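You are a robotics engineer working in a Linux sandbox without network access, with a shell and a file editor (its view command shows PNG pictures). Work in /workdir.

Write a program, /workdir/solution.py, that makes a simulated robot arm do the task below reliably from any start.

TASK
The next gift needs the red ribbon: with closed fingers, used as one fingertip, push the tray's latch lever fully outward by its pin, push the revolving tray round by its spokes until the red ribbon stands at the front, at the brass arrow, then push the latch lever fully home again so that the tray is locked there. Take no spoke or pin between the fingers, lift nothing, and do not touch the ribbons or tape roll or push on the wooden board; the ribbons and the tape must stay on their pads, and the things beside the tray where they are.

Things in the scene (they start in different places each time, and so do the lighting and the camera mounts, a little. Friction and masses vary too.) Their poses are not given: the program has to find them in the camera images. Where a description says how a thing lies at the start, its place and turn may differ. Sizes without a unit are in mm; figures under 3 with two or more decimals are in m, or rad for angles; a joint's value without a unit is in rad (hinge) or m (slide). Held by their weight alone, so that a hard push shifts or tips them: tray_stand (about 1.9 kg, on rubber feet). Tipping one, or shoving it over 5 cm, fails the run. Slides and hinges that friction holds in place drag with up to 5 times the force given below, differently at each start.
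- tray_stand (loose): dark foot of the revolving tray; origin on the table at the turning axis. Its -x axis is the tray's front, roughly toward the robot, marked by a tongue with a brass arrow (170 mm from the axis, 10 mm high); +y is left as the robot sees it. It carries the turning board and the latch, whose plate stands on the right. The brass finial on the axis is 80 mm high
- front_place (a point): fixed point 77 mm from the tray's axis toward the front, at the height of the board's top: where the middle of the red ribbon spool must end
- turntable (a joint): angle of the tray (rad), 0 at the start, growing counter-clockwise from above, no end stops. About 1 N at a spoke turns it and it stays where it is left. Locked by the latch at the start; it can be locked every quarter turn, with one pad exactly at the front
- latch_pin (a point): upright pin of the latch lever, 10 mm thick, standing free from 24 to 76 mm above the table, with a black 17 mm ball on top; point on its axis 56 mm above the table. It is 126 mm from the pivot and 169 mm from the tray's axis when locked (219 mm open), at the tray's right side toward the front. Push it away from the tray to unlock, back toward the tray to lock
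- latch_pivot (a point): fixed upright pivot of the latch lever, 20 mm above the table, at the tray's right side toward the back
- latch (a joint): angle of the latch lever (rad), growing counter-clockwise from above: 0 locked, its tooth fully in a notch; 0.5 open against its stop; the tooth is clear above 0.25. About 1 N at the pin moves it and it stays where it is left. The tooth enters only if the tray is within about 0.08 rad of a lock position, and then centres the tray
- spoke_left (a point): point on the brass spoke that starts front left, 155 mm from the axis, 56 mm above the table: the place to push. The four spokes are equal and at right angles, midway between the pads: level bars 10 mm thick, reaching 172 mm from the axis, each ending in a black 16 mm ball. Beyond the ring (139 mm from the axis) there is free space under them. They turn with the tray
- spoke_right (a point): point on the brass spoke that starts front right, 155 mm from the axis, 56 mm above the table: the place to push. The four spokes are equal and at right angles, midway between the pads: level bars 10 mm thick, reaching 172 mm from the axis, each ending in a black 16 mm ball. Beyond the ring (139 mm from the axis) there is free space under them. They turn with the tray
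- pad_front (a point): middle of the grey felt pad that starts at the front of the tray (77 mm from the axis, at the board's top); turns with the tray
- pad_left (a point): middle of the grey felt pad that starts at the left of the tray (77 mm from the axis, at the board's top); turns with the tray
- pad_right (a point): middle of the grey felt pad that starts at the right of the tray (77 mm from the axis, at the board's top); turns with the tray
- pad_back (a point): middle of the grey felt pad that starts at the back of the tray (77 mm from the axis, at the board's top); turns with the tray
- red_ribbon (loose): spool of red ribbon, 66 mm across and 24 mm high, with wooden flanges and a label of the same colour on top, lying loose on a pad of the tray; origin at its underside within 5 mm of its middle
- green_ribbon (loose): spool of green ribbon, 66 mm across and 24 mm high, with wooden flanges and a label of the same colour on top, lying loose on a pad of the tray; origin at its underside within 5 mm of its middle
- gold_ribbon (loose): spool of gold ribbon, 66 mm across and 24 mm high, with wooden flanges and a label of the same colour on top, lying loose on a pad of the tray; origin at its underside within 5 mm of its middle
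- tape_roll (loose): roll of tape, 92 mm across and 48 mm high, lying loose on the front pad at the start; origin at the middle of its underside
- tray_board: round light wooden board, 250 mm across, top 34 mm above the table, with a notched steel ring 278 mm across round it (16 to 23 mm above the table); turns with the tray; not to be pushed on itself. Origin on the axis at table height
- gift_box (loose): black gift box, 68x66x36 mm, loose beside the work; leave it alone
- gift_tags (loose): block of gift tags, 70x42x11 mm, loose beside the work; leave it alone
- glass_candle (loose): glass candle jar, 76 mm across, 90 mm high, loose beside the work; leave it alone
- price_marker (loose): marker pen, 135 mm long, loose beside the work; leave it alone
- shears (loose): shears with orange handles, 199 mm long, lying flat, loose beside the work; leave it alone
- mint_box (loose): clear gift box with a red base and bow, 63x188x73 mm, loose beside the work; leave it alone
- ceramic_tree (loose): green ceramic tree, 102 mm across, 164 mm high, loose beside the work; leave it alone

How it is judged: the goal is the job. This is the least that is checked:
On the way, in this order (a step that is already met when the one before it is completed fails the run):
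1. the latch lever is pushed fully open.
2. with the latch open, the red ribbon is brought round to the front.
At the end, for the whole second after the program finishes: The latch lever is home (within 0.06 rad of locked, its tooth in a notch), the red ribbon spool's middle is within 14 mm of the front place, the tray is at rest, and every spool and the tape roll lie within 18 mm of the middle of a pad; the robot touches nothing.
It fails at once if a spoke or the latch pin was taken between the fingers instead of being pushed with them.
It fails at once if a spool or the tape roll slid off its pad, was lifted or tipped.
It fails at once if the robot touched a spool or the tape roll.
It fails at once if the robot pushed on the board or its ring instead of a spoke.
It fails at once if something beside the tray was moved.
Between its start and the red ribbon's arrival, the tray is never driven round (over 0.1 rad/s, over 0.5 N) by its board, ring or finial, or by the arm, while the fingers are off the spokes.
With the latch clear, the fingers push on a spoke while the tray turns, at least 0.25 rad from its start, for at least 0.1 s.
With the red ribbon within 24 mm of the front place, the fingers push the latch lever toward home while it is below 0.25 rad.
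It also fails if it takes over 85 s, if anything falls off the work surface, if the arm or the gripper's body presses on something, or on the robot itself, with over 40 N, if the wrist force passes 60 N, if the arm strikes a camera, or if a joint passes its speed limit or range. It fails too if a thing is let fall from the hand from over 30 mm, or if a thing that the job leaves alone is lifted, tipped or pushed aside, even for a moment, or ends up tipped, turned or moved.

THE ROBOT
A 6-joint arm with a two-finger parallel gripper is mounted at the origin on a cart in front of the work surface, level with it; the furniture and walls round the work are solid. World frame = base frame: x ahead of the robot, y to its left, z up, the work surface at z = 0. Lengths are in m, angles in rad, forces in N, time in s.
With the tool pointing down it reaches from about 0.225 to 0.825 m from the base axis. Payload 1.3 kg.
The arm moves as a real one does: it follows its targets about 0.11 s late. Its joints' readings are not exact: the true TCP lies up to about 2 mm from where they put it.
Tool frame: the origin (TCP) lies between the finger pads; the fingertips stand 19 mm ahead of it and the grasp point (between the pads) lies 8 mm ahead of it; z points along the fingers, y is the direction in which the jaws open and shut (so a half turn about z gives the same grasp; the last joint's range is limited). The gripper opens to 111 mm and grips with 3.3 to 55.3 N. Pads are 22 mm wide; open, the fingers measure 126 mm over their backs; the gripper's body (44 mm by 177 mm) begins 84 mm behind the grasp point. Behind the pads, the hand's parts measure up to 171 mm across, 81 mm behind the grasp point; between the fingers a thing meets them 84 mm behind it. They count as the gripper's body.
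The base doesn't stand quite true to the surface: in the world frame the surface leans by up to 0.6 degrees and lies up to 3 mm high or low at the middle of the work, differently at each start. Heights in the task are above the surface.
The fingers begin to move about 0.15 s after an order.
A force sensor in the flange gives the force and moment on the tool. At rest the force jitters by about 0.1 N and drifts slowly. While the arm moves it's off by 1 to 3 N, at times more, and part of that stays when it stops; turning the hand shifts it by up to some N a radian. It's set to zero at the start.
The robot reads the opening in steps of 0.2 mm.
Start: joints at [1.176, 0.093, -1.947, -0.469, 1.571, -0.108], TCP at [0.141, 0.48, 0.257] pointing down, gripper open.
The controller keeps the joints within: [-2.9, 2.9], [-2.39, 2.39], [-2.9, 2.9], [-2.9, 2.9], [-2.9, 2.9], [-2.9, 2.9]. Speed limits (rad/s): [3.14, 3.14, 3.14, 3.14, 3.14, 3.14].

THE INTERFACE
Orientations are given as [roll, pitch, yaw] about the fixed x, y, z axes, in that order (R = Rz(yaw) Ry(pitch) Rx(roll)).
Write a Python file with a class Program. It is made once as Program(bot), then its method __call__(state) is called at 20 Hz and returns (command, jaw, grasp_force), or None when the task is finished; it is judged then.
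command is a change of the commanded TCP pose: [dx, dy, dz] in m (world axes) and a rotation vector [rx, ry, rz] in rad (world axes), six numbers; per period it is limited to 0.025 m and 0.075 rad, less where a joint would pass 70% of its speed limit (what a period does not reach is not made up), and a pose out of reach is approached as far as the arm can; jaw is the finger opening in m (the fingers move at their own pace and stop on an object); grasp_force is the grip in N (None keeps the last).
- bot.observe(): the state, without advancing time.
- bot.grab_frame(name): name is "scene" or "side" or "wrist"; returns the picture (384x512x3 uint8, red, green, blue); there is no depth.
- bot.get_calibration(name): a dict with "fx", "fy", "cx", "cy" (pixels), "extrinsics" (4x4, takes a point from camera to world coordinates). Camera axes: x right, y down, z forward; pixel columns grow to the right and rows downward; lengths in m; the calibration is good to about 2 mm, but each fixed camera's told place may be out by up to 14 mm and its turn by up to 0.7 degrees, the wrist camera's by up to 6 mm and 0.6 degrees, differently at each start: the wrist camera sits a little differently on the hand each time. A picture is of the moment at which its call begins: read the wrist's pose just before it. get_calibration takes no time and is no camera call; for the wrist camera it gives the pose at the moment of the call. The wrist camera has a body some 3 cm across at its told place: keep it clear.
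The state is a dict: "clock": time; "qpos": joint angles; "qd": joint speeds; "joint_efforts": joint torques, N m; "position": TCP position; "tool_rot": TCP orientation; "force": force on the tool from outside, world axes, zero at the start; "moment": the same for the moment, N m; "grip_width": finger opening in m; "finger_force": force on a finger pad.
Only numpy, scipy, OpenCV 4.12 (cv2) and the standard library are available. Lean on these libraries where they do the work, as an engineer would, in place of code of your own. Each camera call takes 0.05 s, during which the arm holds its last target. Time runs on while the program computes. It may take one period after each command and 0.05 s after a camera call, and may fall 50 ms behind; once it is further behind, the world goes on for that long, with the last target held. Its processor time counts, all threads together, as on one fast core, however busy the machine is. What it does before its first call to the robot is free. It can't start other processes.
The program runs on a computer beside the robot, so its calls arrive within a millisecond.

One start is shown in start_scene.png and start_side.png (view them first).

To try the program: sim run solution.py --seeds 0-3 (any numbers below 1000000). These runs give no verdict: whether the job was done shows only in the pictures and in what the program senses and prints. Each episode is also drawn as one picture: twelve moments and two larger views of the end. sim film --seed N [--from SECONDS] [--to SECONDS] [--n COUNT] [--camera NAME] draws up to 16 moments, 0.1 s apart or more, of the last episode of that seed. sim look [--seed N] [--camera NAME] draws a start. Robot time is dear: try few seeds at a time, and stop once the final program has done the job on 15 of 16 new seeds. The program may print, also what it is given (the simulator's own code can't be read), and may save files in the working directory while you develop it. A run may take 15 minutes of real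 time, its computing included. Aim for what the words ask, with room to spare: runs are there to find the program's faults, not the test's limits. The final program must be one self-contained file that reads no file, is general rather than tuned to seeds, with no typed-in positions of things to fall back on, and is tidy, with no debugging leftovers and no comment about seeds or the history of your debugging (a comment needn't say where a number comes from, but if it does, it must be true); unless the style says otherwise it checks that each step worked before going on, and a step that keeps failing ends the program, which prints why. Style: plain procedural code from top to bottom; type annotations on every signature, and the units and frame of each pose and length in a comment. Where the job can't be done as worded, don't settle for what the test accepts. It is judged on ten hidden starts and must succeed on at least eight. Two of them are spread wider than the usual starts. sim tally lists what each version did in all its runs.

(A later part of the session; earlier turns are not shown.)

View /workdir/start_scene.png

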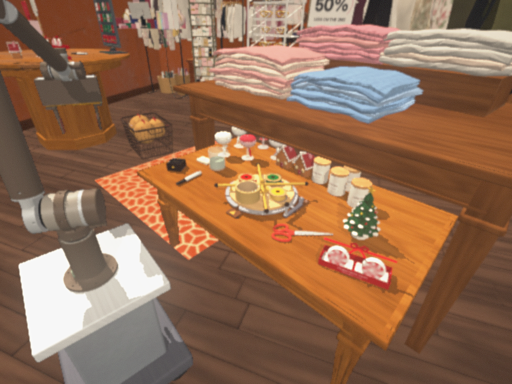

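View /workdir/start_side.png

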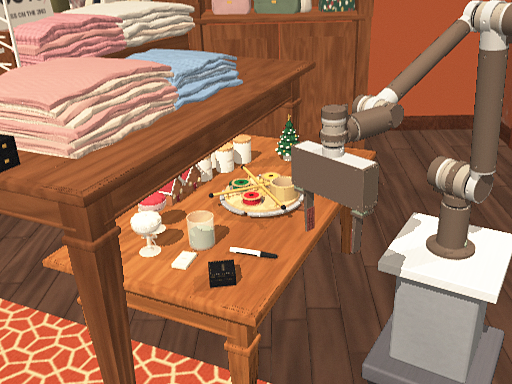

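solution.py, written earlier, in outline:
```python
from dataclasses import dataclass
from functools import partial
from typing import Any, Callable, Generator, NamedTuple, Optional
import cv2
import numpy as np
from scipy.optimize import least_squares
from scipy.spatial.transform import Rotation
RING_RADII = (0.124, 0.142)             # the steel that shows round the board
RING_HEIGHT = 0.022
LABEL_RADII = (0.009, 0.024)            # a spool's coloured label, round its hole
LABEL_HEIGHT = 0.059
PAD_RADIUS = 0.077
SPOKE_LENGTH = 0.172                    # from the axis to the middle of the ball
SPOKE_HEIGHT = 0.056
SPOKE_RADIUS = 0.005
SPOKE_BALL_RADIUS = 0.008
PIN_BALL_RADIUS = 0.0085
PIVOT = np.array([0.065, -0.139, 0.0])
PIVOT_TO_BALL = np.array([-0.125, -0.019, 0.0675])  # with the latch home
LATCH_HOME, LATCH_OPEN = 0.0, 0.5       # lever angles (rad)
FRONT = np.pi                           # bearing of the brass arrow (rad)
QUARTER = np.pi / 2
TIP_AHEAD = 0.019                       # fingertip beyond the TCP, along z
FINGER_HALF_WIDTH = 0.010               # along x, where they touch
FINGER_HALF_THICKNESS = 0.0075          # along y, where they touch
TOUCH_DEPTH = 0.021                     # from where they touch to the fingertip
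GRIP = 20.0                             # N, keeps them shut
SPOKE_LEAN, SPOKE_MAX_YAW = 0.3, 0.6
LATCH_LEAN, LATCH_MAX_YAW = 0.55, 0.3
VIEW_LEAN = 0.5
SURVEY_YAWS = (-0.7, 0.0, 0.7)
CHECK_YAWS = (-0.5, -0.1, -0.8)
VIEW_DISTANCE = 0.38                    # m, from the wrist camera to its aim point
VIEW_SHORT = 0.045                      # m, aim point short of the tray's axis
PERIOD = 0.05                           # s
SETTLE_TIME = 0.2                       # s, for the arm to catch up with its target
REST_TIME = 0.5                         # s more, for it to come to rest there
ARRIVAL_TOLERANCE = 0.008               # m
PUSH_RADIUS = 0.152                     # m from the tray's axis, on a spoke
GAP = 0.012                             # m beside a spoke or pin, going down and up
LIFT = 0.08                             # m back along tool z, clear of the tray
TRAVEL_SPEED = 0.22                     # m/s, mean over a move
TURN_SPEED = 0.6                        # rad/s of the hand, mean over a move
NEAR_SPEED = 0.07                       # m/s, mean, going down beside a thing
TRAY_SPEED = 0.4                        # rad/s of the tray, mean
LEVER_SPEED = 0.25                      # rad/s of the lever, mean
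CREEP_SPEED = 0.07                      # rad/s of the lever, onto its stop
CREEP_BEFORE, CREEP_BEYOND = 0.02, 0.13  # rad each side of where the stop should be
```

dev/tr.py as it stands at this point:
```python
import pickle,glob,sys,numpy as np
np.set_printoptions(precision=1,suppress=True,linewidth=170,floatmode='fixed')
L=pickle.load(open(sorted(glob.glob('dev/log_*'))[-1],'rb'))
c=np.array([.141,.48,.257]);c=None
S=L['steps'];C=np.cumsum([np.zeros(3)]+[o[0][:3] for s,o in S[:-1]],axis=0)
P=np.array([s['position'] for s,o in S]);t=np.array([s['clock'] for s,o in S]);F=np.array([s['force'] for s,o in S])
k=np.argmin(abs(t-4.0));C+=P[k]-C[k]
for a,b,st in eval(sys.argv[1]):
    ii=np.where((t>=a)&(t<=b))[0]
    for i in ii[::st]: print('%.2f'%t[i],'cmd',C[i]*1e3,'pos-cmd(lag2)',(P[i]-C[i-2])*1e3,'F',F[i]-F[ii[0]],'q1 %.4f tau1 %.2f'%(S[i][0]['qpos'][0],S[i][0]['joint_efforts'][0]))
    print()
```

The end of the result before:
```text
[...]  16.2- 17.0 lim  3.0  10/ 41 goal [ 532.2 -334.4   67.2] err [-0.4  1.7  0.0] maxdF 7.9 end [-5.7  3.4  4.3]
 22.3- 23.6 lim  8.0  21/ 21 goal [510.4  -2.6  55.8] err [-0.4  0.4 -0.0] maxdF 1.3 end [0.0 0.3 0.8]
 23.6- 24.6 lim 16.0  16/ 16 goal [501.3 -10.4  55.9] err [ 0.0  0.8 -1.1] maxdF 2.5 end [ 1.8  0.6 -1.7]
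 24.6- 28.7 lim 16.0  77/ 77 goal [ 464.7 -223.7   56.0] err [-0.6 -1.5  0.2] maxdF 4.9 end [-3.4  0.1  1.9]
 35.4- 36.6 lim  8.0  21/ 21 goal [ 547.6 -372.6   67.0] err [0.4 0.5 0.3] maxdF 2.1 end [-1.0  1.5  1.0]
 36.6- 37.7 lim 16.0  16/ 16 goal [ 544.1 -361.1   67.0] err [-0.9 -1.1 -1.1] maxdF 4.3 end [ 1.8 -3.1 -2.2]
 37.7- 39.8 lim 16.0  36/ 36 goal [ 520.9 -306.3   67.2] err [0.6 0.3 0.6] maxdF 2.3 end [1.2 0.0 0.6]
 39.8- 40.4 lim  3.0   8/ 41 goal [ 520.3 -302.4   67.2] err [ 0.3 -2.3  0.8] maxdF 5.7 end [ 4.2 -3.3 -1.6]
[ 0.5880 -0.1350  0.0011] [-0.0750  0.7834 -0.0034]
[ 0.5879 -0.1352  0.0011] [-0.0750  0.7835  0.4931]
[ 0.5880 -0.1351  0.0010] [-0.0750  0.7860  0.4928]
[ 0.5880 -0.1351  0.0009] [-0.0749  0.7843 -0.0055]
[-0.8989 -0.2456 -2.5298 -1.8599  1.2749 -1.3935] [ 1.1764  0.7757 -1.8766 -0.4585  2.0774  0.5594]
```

```bash
cd /workdir; sed -i "s#sorted(glob.glob('dev/log_\*'))\[-1\]#sys.argv[2]#" dev/tr.py; python3 dev/tr.py "[(12.3,16.2,2),(35.1,40,2)]" dev/log_1799215327946.pkl | cut -c1-100; sim film --seed 25 --from 35.5 --to 38 --n 4 --camera scene;  sim film --seed 20 --from 34 --to 37 --n 4 --camera side
```

```text
12.30 cmd [ 539.8 -217.5   68.0] pos-cmd(lag2) [-0.1 -0.0  0.0] F [0.0 0.0 0.0] q1 -0.6248 tau1 -1.7
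12.40 cmd [ 539.8 -217.5   68.0] pos-cmd(lag2) [-0.1 -0.0  0.0] F [-0.1  0.2  0.2] q1 -0.6249 tau1 -
12.50 cmd [ 539.8 -217.5   68.0] pos-cmd(lag2) [-0.1 -0.0 -0.0] F [-0.1  0.3  0.0] q1 -0.6249 tau1 -
12.60 cmd [ 539.8 -217.8   68.0] pos-cmd(lag2) [-0.1 -0.0 -0.0] F [-0.3  0.3  0.2] q1 -0.6249 tau1 -
12.70 cmd [ 539.9 -218.6   68.0] pos-cmd(lag2) [-0.0  0.2 -0.1] F [-0.7  0.6  0.3] q1 -0.6249 tau1 -
12.80 cmd [ 540.1 -220.4   68.0] pos-cmd(lag2) [ 0.2  1.1 -0.2] F [-1.3  0.9  0.3] q1 -0.6247 tau1 -
12.90 cmd [ 540.4 -223.0   68.0] pos-cmd(lag2) [ 0.9  3.2 -0.3] F [-1.6  0.7  0.1] q1 -0.6233 tau1 -
13.00 cmd [ 541.0 -226.6   68.0] pos-cmd(lag2) [ 1.6  6.0 -0.1] F [-4.2  3.4  1.2] q1 -0.6254 tau1 -
13.10 cmd [ 541.8 -231.0   68.0] pos-cmd(lag2) [ 1.3  6.4 -0.1] F [-4.6  4.1  1.9] q1 -0.6319 tau1 -
13.20 cmd [ 543.0 -236.1   68.0] pos-cmd(lag2) [ 1.2  5.8 -0.1] F [-4.4  3.5  1.6] q1 -0.6388 tau1 -
13.30 cmd [ 544.5 -241.6   68.0] pos-cmd(lag2) [ 1.1  5.3 -0.0] F [-4.0  3.5  1.9] q1 -0.6460 tau1 -
13.40 cmd [ 546.4 -247.3   68.0] pos-cmd(lag2) [ 1.0  4.6 -0.0] F [-4.3  3.2  1.9] q1 -0.6529 tau1 -
13.50 cmd [ 548.5 -252.8   68.0] pos-cmd(lag2) [ 0.9  4.0 -0.0] F [-3.6  2.9  2.4] q1 -0.6595 tau1 -
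13.60 cmd [ 550.7 -258.0   68.0] pos-cmd(lag2) [0.9 3.8 0.0] F [-4.0  3.1  2.5] q1 -0.6654 tau1 -2.3
13.70 cmd [ 552.9 -262.6   68.0] pos-cmd(lag2) [0.9 3.3 0.0] F [-2.9  3.3  1.9] q1 -0.6707 tau1 -2.5
13.80 cmd [ 555.0 -266.5   68.0] pos-cmd(lag2) [0.9 2.8 0.1] F [-2.8  2.9  1.4] q1 -0.6756 tau1 -2.5
13.90 cmd [ 556.8 -269.5   68.0] pos-cmd(lag2) [0.9 2.5 0.2] F [-2.9  2.8  0.9] q1 -0.6797 tau1 -2.6
14.00 cmd [ 558.2 -271.8   68.0] pos-cmd(lag2) [0.9 2.2 0.2] F [-1.8  3.4  0.8] q1 -0.6822 tau1 -3.1
14.10 cmd [ 559.0 -273.2   68.0] pos-cmd(lag2) [0.9 2.0 0.2] F [-1.4  4.1  0.3] q1 -0.6837 tau1 -3.4
14.20 cmd [ 559.5 -273.9   68.0] pos-cmd(lag2) [0.9 1.9 0.2] F [-0.9  3.8  0.7] q1 -0.6846 tau1 -3.8
14.30 cmd [ 559.6 -274.1   68.0] pos-cmd(lag2) [0.8 1.7 0.2] F [-1.3  4.9  0.3] q1 -0.6851 tau1 -4.0
14.40 cmd [ 559.6 -274.1   68.0] pos-cmd(lag2) [0.9 1.7 0.2] F [-0.0  5.0  0.6] q1 -0.6852 tau1 -4.4
14.50 cmd [ 559.6 -274.1   68.0] pos-cmd(lag2) [0.9 1.6 0.3] F [0.3 5.1 0.5] q1 -0.6851 tau1 -4.76
14.60 cmd [ 559.9 -274.5   68.0] pos-cmd(lag2) [0.9 1.6 0.2] F [0.6 5.4 0.3] q1 -0.6852 tau1 -5.09
14.70 cmd [ 560.4 -275.2   68.0] pos-cmd(lag2) [0.9 1.6 0.2] F [0.7 5.8 0.1] q1 -0.6854 tau1 -5.20
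14.80 cmd [ 560.9 -275.9   68.0] pos-cmd(lag2) [0.9 1.6 0.3] F [ 0.5  5.3 -0.1] q1 -0.6859 tau1 -5.0
14.90 cmd [ 561.3 -276.6   68.0] pos-cmd(lag2) [0.9 1.5 0.3] F [0.2 5.6 0.4] q1 -0.6864 tau1 -5.14
15.00 cmd [ 561.8 -277.3   68.0] pos-cmd(lag2) [0.9 1.5 0.3] F [0.9 5.4 0.3] q1 -0.6868 tau1 -5.15
15.10 cmd [ 562.3 -278.0   68.0] pos-cmd(lag2) [0.9 1.5 0.3] F [0.5 5.5 0.3] q1 -0.6872 tau1 -5.16
15.20 cmd [ 562.8 -278.7   68.0] pos-cmd(lag2) [0.6 2.0 0.2] F [-2.4  6.9  2.6] q1 -0.6875 tau1 -5.2
15.30 cmd [ 563.1 -279.1   68.0] pos-cmd(lag2) [0.2 2.6 0.1] F [-4.7  8.1  3.8] q1 -0.6879 tau1 -5.2
15.40 cmd [ 563.1 -279.1   68.0] pos-cmd(lag2) [-0.0  3.0  0.1] F [-5.2  8.3  4.6] q1 -0.6879 tau1 -
15.55 cmd [ 563.1 -279.0   68.0] pos-cmd(lag2) [-0.1  3.0  0.1] F [-5.5  8.3  4.4] q1 -0.6880 tau1 -
15.65 cmd [ 562.6 -277.9   68.0] pos-cmd(lag2) [-0.0  2.9  0.1] F [-5.3  8.4  4.4] q1 -0.6880 tau1 -
15.75 cmd [ 561.5 -274.9   68.0] pos-cmd(lag2) [0.4 1.8 0.1] F [-5.4  8.3  4.5] q1 -0.6880 tau1 -3.0
15.85 cmd [ 559.9 -270.9   68.0] pos-cmd(lag2) [ 1.4 -1.1  0.3] F [0.8 5.9 0.7] q1 -0.6877 tau1 -1.1
15.95 cmd [ 558.5 -267.2   68.0] pos-cmd(lag2) [ 0.5 -5.9 -0.6] F [1.2 2.5 0.3] q1 -0.6879 tau1 0.57
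16.05 cmd [ 557.6 -265.1   68.0] pos-cmd(lag2) [-2.3 -9.4 -3.6] F [ 0.1  0.2 -0.5] q1 -0.6871 tau1 1
16.15 cmd [ 557.5 -264.7   68.0] pos-cmd(lag2) [-3.1 -8.4 -4.6] F [ 0.4 -0.1 -0.9] q1 -0.6863 tau1 1

35.12 cmd [ 577.5 -316.3   67.9] pos-cmd(lag2) [0.6 0.8 0.3] F [0.0 0.0 0.0] q1 -0.7218 tau1 0.86
35.22 cmd [ 577.4 -316.2   67.9] pos-cmd(lag2) [0.7 0.8 0.3] F [ 0.0 -0.2 -0.1] q1 -0.7218 tau1 0.53
35.32 cmd [ 577.2 -315.3   67.9] pos-cmd(lag2) [0.7 0.6 0.4] F [ 0.0  0.1 -0.3] q1 -0.7218 tau1 0.62
35.42 cmd [ 576.6 -313.6   67.9] pos-cmd(lag2) [ 1.2 -0.6  0.9] F [ 0.1  0.1 -0.3] q1 -0.7218 tau1 1
35.52 cmd [ 575.9 -311.2   67.9] pos-cmd(lag2) [ 1.5 -2.1  1.3] F [ 0.2  0.4 -0.1] q1 -0.7217 tau1 1
35.62 cmd [ 575.1 -308.8   67.9] pos-cmd(lag2) [ 0.1 -2.3 -0.9] F [ 0.5  0.7 -0.8] q1 -0.7212 tau1 1
35.72 cmd [ 574.5 -306.7   67.9] pos-cmd(lag2) [-0.6 -2.1 -2.5] F [ 0.7  0.2 -0.5] q1 -0.7193 tau1 1
35.82 cmd [ 574.1 -305.4   67.9] pos-cmd(lag2) [-0.7 -0.9 -3.8] F [ 0.7 -0.6  0.1] q1 -0.7158 tau1 1
35.92 cmd [ 573.9 -304.9   67.9] pos-cmd(lag2) [-0.9 -2.2 -3.2] F [ 2.8 -2.5 -1.9] q1 -0.7153 tau1 2
36.02 cmd [ 573.9 -304.9   67.9] pos-cmd(lag2) [-1.2 -2.5 -2.6] F [ 2.5 -2.9 -3.0] q1 -0.7151 tau1 3
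36.12 cmd [ 573.9 -304.9   67.9] pos-cmd(lag2) [-1.4 -2.4 -2.1] F [ 2.7 -3.5 -3.5] q1 -0.7149 tau1 3
36.22 cmd [ 573.9 -304.9   67.9] pos-cmd(lag2) [-1.5 -2.3 -1.7] F [ 2.3 -3.7 -3.4] q1 -0.7149 tau1 3
36.32 cmd [ 573.8 -304.7   67.9] pos-cmd(lag2) [-1.6 -2.1 -1.5] F [ 2.1 -3.8 -3.7] q1 -0.7149 tau1 4
36.42 cmd [ 573.2 -304.0   67.9] pos-cmd(lag2) [-1.4 -1.9 -1.0] F [ 1.2 -4.5 -3.8] q1 -0.7147 tau1 4
36.52 cmd [ 572.1 -302.7   67.9] pos-cmd(lag2) [-1.5 -1.7 -0.9] F [ 0.8 -5.0 -4.0] q1 -0.7144 tau1 4
36.62 cmd [ 570.3 -300.6   67.9] pos-cmd(lag2) [-1.3 -1.5 -0.7] F [ 0.7 -5.0 -3.8] q1 -0.7138 tau1 5
36.72 cmd [ 568.1 -297.8   67.9] pos-cmd(lag2) [-1.2 -1.4 -0.4] F [-0.1 -5.3 -3.9] q1 -0.7127 tau1 4
36.82 cmd [ 565.4 -294.1   67.9] pos-cmd(lag2) [-1.2 -1.3 -0.5] F [ 0.9 -4.8 -3.5] q1 -0.7115 tau1 5
36.92 cmd [ 562.4 -289.8   67.9] pos-cmd(lag2) [-0.9 -1.1 -0.2] F [ 0.8 -4.1 -3.1] q1 -0.7096 tau1 4
37.02 cmd [ 559.4 -285.0   67.9] pos-cmd(lag2) [-0.9 -1.0 -0.2] F [ 0.4 -4.7 -3.6] q1 -0.7070 tau1 5
37.12 cmd [ 556.5 -279.8   67.9] pos-cmd(lag2) [-0.7 -0.7 -0.0] F [ 0.1 -4.6 -2.6] q1 -0.7037 tau1 5
37.22 cmd [ 553.8 -274.5   67.9] pos-cmd(lag2) [-0.5 -0.5  0.1] F [-0.6 -4.4 -3.8] q1 -0.6997 tau1 5
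37.32 cmd [ 551.5 -269.3   67.9] pos-cmd(lag2) [-0.2 -0.2  0.3] F [-0.2 -4.8 -3.0] q1 -0.6951 tau1 5
37.42 cmd [ 549.6 -264.5   67.9] pos-cmd(lag2) [-0.1 -0.1  0.3] F [ 0.2 -5.0 -2.8] q1 -0.6902 tau1 5
37.52 cmd [ 548.1 -260.3   67.9] pos-cmd(lag2) [0.0 0.0 0.3] F [-0.4 -4.5 -3.1] q1 -0.6852 tau1 4.97
37.62 cmd [ 547.0 -256.9   67.9] pos-cmd(lag2) [0.1 0.2 0.3] F [-0.2 -4.9 -3.2] q1 -0.6806 tau1 4.93
37.72 cmd [ 546.3 -254.4   67.9] pos-cmd(lag2) [0.2 0.2 0.3] F [-0.5 -4.3 -2.5] q1 -0.6768 tau1 4.83
37.82 cmd [ 545.8 -252.8   67.9] pos-cmd(lag2) [0.3 0.3 0.2] F [-0.2 -4.1 -2.4] q1 -0.6739 tau1 4.73
37.92 cmd [ 545.6 -252.0   67.9] pos-cmd(lag2) [0.3 0.3 0.2] F [-0.5 -4.0 -2.9] q1 -0.6720 tau1 4.67
38.02 cmd [ 545.5 -251.8   67.9] pos-cmd(lag2) [0.3 0.2 0.2] F [ 0.0 -4.2 -2.7] q1 -0.6711 tau1 4.60
38.12 cmd [ 545.5 -251.7   67.9] pos-cmd(lag2) [0.3 0.2 0.2] F [ 0.1 -4.2 -2.8] q1 -0.6708 tau1 4.57
38.22 cmd [ 545.5 -251.7   67.9] pos-cmd(lag2) [0.3 0.2 0.2] F [ 0.2 -4.1 -2.8] q1 -0.6707 tau1 4.45
38.32 cmd [ 545.4 -251.3   67.9] pos-cmd(lag2) [0.3 0.2 0.2] F [ 0.2 -4.3 -2.8] q1 -0.6707 tau1 4.50
38.42 cmd [ 545.2 -250.5   67.9] pos-cmd(lag2) [0.3 0.2 0.2] F [ 0.6 -3.9 -2.8] q1 -0.6704 tau1 4.43
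38.52 cmd [ 545.0 -249.6   67.9] pos-cmd(lag2) [ 0.3 -0.2  0.2] F [ 1.5 -4.6 -3.1] q1 -0.6695 tau1 4
38.62 cmd [ 544.8 -248.8   67.9] pos-cmd(lag2) [ 0.4 -0.9  0.2] F [ 3.5 -5.5 -4.4] q1 -0.6687 tau1 4
38.72 cmd [ 544.6 -247.9   67.9] pos-cmd(lag2) [ 0.2 -1.5  0.2] F [ 2.7 -6.1 -4.0] q1 -0.6682 tau1 4
38.82 cmd [ 544.4 -247.0   67.9] pos-cmd(lag2) [-0.0 -1.9  0.2] F [ 2.6 -6.2 -4.1] q1 -0.6677 tau1 5
38.92 cmd [ 544.2 -246.2   67.9] pos-cmd(lag2) [-0.2 -2.4  0.2] F [ 2.2 -6.4 -3.9] q1 -0.6671 tau1 5
39.02 cmd [ 544.0 -245.3   67.9] pos-cmd(lag2) [-0.4 -2.8  0.2] F [ 2.1 -7.1 -4.3] q1 -0.6666 tau1 5
39.12 cmd [ 544.0 -245.3   67.9] pos-cmd(lag2) [-0.5 -3.3  0.2] F [ 1.9 -7.3 -3.8] q1 -0.6662 tau1 5
39.22 cmd [ 544.0 -245.3   67.9] pos-cmd(lag2) [-0.5 -3.2  0.2] F [ 1.9 -7.3 -3.5] q1 -0.6661 tau1 5
39.37 cmd [ 544.2 -245.8   67.9] pos-cmd(lag2) [-0.5 -3.2  0.2] F [ 2.0 -7.6 -3.8] q1 -0.6661 tau1 5
39.47 cmd [ 544.8 -248.0   67.9] pos-cmd(lag2) [-0.7 -2.8  0.2] F [ 2.1 -7.2 -3.7] q1 -0.6661 tau1 4
39.57 cmd [ 545.9 -251.9   67.9] pos-cmd(lag2) [-1.2 -0.6  0.1] F [-0.6 -6.4 -2.2] q1 -0.6663 tau1 1
39.67 cmd [ 547.2 -256.3   67.9] pos-cmd(lag2) [-0.4  3.7  0.8] F [-1.6 -3.1 -0.6] q1 -0.6666 tau1 0
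39.77 cmd [ 548.1 -259.5   67.9] pos-cmd(lag2) [1.8 8.1 2.5] F [0.0 0.9 0.2] q1 -0.6667 tau1 -1.80
39.87 cmd [ 548.4 -260.7   67.9] pos-cmd(lag2) [3.1 8.6 3.7] F [0.4 0.8 0.2] q1 -0.6676 tau1 -1.80
39.97 cmd [ 548.5 -260.8   67.9] pos-cmd(lag2) [3.0 6.6 4.1] F [ 0.4  0.6 -0.2] q1 -0.6709 tau1 -1.7

picture: /workdir/pics/part_0_25.png
picture: /workdir/pics/part_1_20.png
```

View /workdir/pics/part_0_25.png

View /workdir/pics/part_1_20.png

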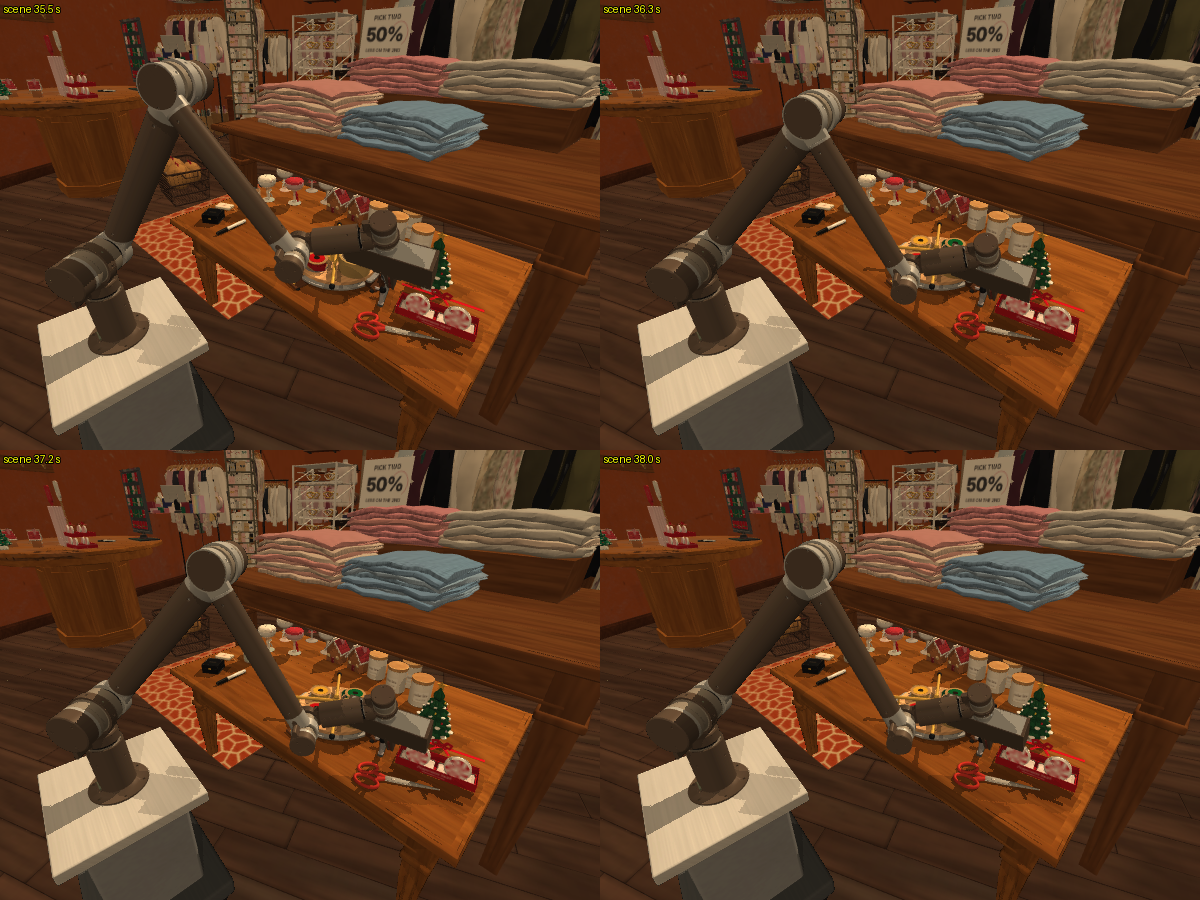

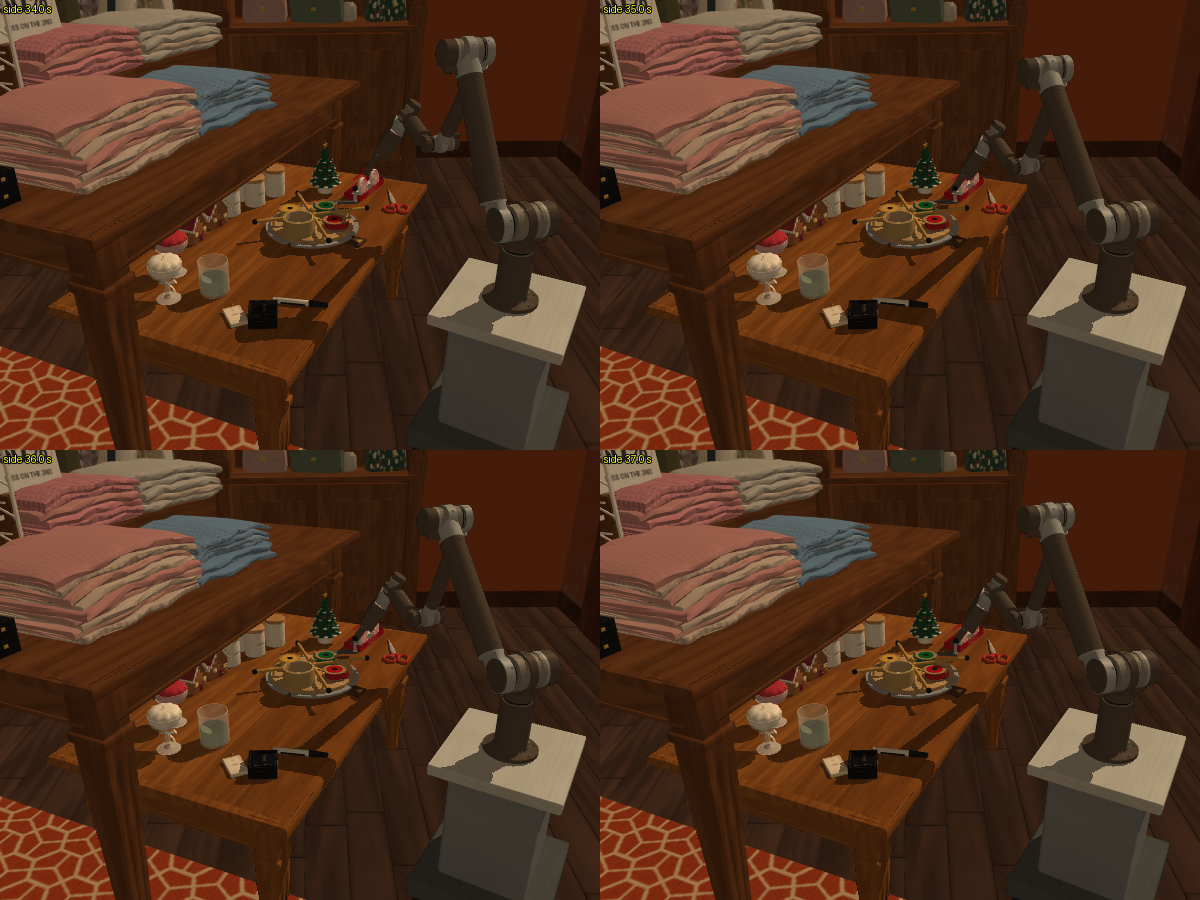

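```bash
cd /workdir; cat > dev/near.py <<'E'
import sys;sys.path.insert(0,'.')
from solution import *
import pickle,glob
rows=[]
for f in sorted(glob.glob('dev/log_*'))[-int(sys.argv[1]):]:
    L=pickle.load(open(f,'rb'));skip={t[0] for t in L.get('touch',[])}
    x=L['fits'][0];S=Pose(x[0],Rotation.from_matrix(x[5]))
    V=[remounted(View(e[2],Pose(e[3],Rotation.from_matrix(e[4])),e[5],e[6]),x[4]) for i,e in enumerate(L['views']) if i not in skip and e[0]=='wrist']
    k=np.arange(-160,160)*.001;X,Y=np.meshgrid(-k,-k-.26,indexing='ij')
    t=[]
    for v,z in ((V[2],.01),(V[2],.073),(V[3],.02),(V[-1],.02)):
        G=to_world(S,np.stack([X,Y,X*0+z],-1))
        im=cv2.remap(v.image,project(v,G).astype(np.float32),None,cv2.INTER_CUBIC)[...,::-1].copy()
        if v is V[2]:
            P=beside_pin(S,-1,.5,GAP);c=to_frame(S,to_world(P,np.array([[a,b,.019] for a,b in((.011,.0075),(.011,-.0075),(-.03,-.0075),(-.03,.0075))])))
            cv2.polylines(im,[np.int32([[160-(p[1]+.26)*1e3,160-p[0]*1e3] for p in c])],True,(0,255,0),1)
        t.append(im)
    t.append(np.clip(cv2.absdiff(t[2],t[3]).astype(int)*3,0,255).astype(np.uint8))
    rows.append(np.hstack(t))
cv2.imwrite('/tmp/a.png',np.vstack(rows))
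E
python3 dev/near.py 5
```

View /tmp/a.png

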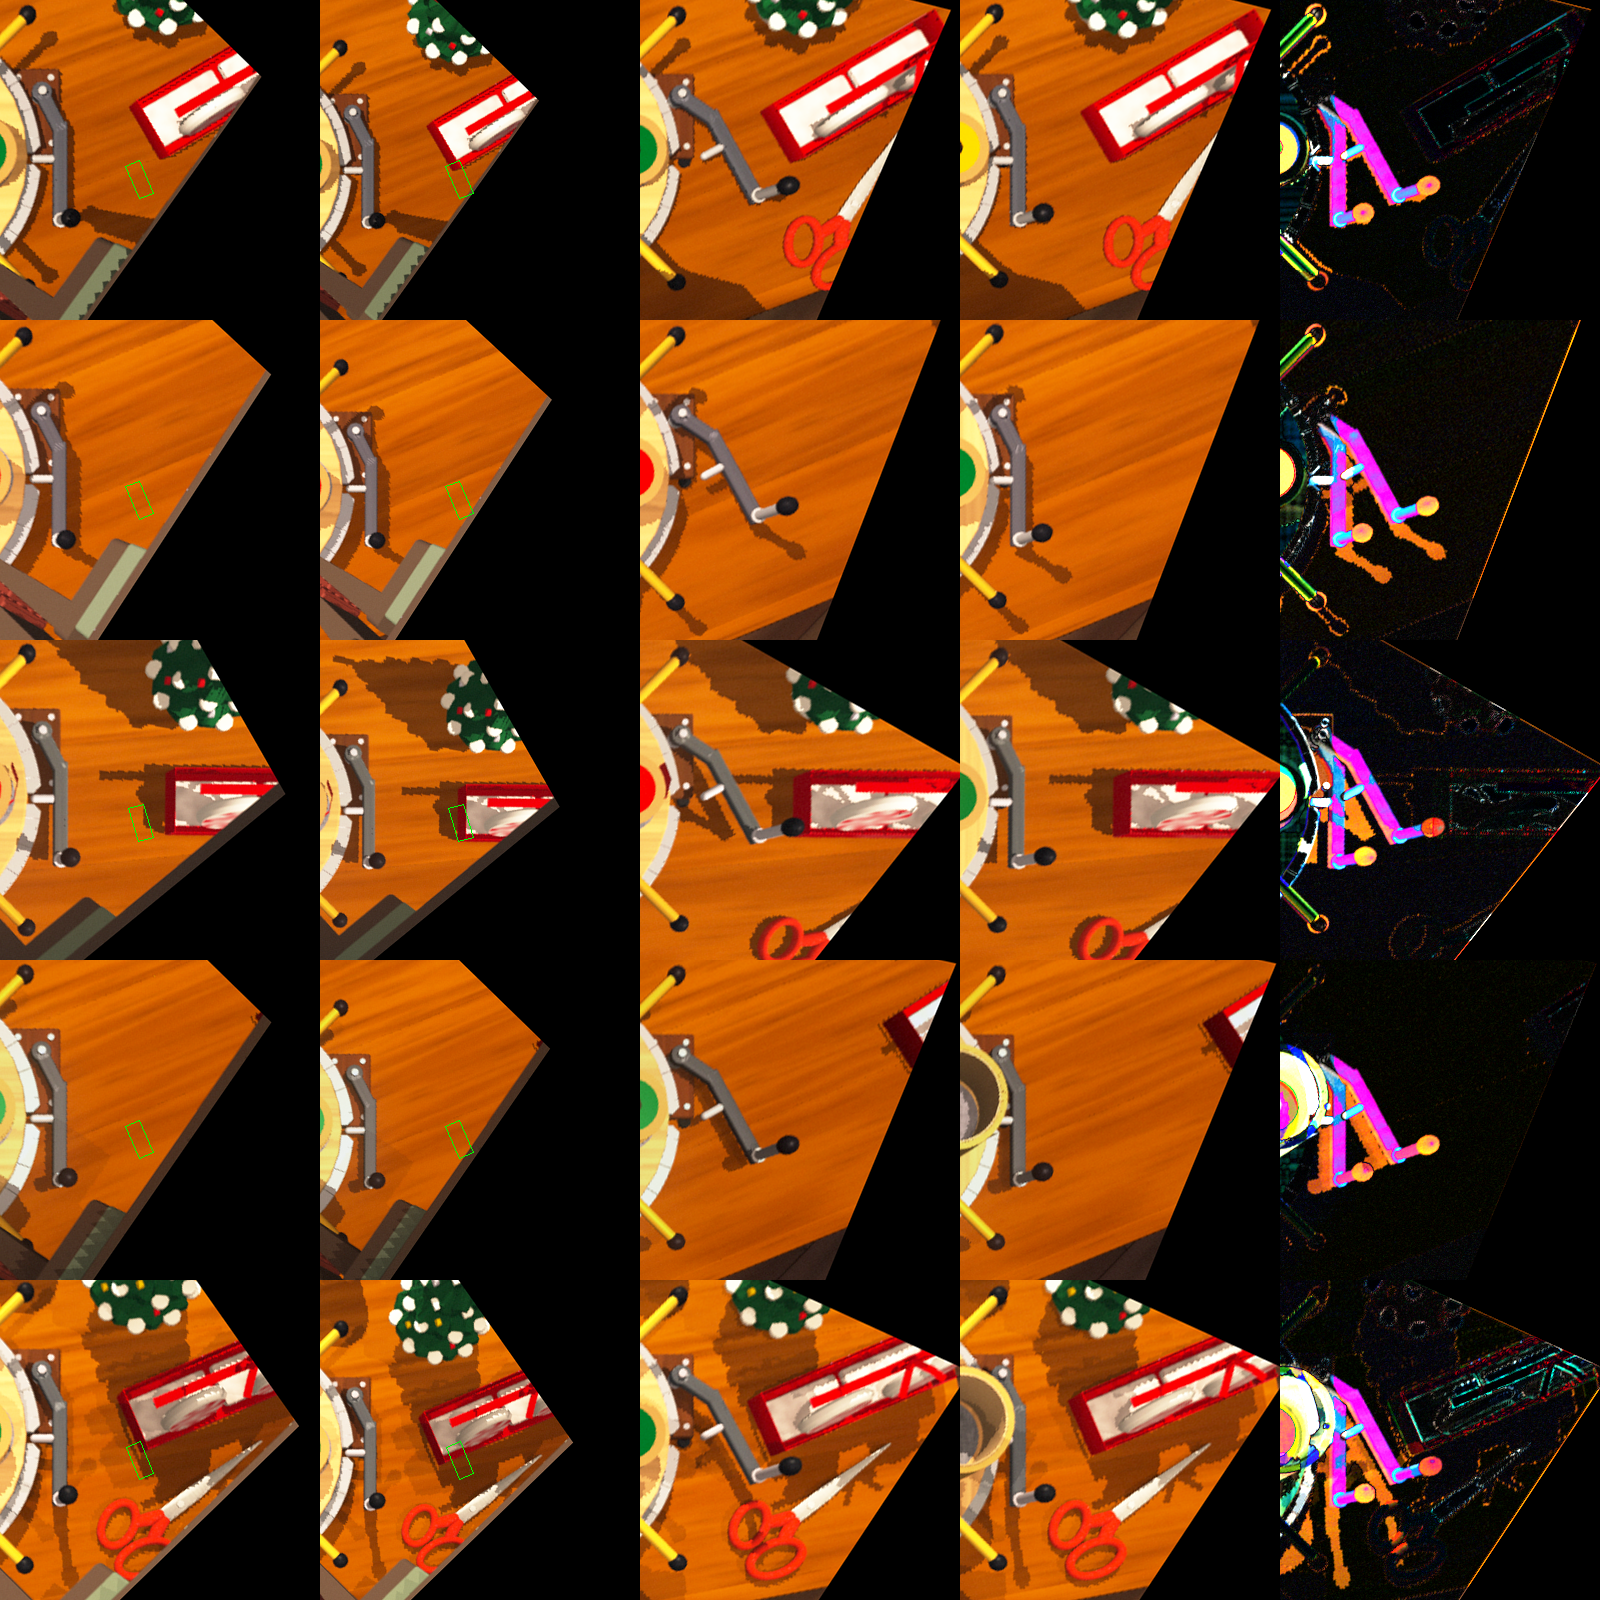

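```bash
cd /workdir; sim tally; mkdir -p dev/looks; time (for s in $(seq 100 259); do p=$(sim look --seed $s --camera scene | awk '{print $2}'); mv $p dev/looks/$s.png; done); ls dev/looks | wc -l
```

```bash
cd /workdir; cat > dev/stat.py <<'E'
import sys;sys.path.insert(0,'.')
from solution import *
import pickle,glob
e=pickle.load(open(sorted(glob.glob('dev/log_*'))[0],'rb'))['views'][0]
g=level_grid(np.array([.55,0,.022]),.4,.003);out=[]
for f in sorted(glob.glob('dev/looks/*.png')):
    v=View(cv2.imread(f)[...,::-1].copy(),Pose(e[3],Rotation.from_matrix(e[4])),e[5],e[6]);s=steel_scores(v,g,.003);p=g.reshape(-1,3)[s.argmax()]*[1,1,0]
    I=v.image.astype(np.float32);yel=(I[...,1]+10)/(I[...,0]+10)
    best=[]
    for yaw in np.arange(-.7,.7,.01):
        sc=0
        pts=[np.array([polar(yaw+np.pi/4+k*QUARTER+d/r,r,.056) for r in np.arange(.125,.165,.004) for k in (0,1,3)])+p for d in np.arange(-.03,.031,.01)]
        m=sample(v,yel,np.array(pts)).mean(1);best.append((m[3]-(m[1]+m[5])/2,yaw))
    yaw=max(best)[1];S=Pose(p,Rotation.from_euler('z',yaw))
    k=np.arange(-100,100)*.0015;X,Y=np.meshgrid(-k,-k-.24,indexing='ij');Lc=np.stack([X,Y,X*0+.008],-1)
    top=cv2.remap(v.image,project(v,to_world(S,Lc)).astype(np.float32),None,cv2.INTER_CUBIC);T=top.astype(float)
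    red=((T[...,1]<.33*T[...,0])&(T[...,2]>.85*T[...,1])&(T[...,0]>60)&(T[...,0]<185)&(Y<-.18)).astype(np.uint8)
    red=cv2.morphologyEx(red,cv2.MORPH_OPEN,np.ones((5,5)))>0
    d=np.hypot(X+.0356,Y+.2156);dd=d[red].min() if red.any() else .3
    top=top[...,::-1].copy();cv2.circle(top,(int(100+(.2156-.24)/.0015),int(100+.0356/.0015)),5,(0,255,0),1);cv2.putText(top,'%s %.0f y%.2f'%(f[-7:-4],dd*1e3,yaw),(2,195),0,.5,(255,255,255))
    out.append((dd,f[-7:-4],p[0],p[1],yaw,s.max(),top))
out.sort(key=lambda o:o[0]);A=np.array([o[2:6] for o in out]);print(np.percentile(A,[0,5,25,50,75,95,100],axis=0).round(3))
print([(o[1],round(o[0]*1e3)) for o in out[:40]]);print([(o[1],round(o[4],2),round(o[3],2)) for o in sorted(out,key=lambda o:-o[4])[:10]])
cv2.imwrite('/tmp/a.png',cv2.resize(np.vstack([np.hstack([o[-1] for o in out[i:i+6]]) for i in range(0,24,6)]),None,fx=1.5,fy=1.5))
E
python3 dev/stat.py
```

View /tmp/a.png

```text
version 1, dev/probe.py: 1 runs, on seeds 0; peak wrist force 0 N, highest fall 0 mm, largest shift of a thing to be left alone 0 mm
version 2, dev/collect.py: 3 runs, on seeds 0-2; peak wrist force 1 N, highest fall 0 mm, largest shift of a thing to be left alone 0 mm
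version 3, dev/logged.py: 1 runs, on seeds 0; peak wrist force 10 N, highest fall 0 mm, largest shift of a thing to be left alone 0 mm
version 4, dev/logged.py: 2 runs, on seeds 1-2; peak wrist force 8 N, highest fall 0 mm, largest shift of a thing to be left alone 0 mm
version 5, dev/logged.py: 4 runs, on seeds 11,15,20,25; peak wrist force 11 N, highest fall 0 mm, largest shift of a thing to be left alone 1 mm
The program as it stands hasn't run.
160

real	7m18.151s
user	0m4.540s
sys	0m1.363s
```

```text
[[ 0.511 -0.126 -0.65   0.275]
 [ 0.526 -0.096 -0.3    0.328]
 [ 0.546 -0.033 -0.18   0.38 ]
 [ 0.559  0.015 -0.02   0.408]
 [ 0.577  0.084  0.115  0.438]
 [ 0.604  0.138  0.231  0.466]
 [ 0.616  0.195  0.61   0.497]]
[('246', 31), ('162', 40), ('215', 47), ('240', 56), ('177', 57), ('120', 57), ('168', 57), ('205', 61), ('197', 61), ('259', 67), ('122', 67), ('217', 68), ('144', 71), ('220', 73), ('166', 79), ('135', 82), ('143', 82), ('114', 82), ('121', 84), ('148', 85), ('216', 86), ('248', 86), ('108', 87), ('236', 90), ('245', 90), ('104', 96), ('137', 106), ('147', 106), ('192', 107), ('239', 110), ('174', 111), ('209', 116), ('235', 121), ('141', 121), ('202', 122), ('173', 122), ('106', 122), ('198', 122), ('100', 124), ('116', 124)]
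[('199', np.float64(0.61), np.float64(0.15)), ('192', np.float64(0.29), np.float64(-0.01)), ('230', np.float64(0.28), np.float64(0.0)), ('249', np.float64(0.28), np.float64(0.08)), ('142', np.float64(0.27), np.float64(0.09)), ('135', np.float64(0.26), np.float64(-0.03)), ('129', np.float64(0.25), np.float64(0.11)), ('219', np.float64(0.24), np.float64(-0.06)), ('215', np.float64(0.23), np.float64(-0.01)), ('220', np.float64(0.23), np.float64(-0.02))]
```

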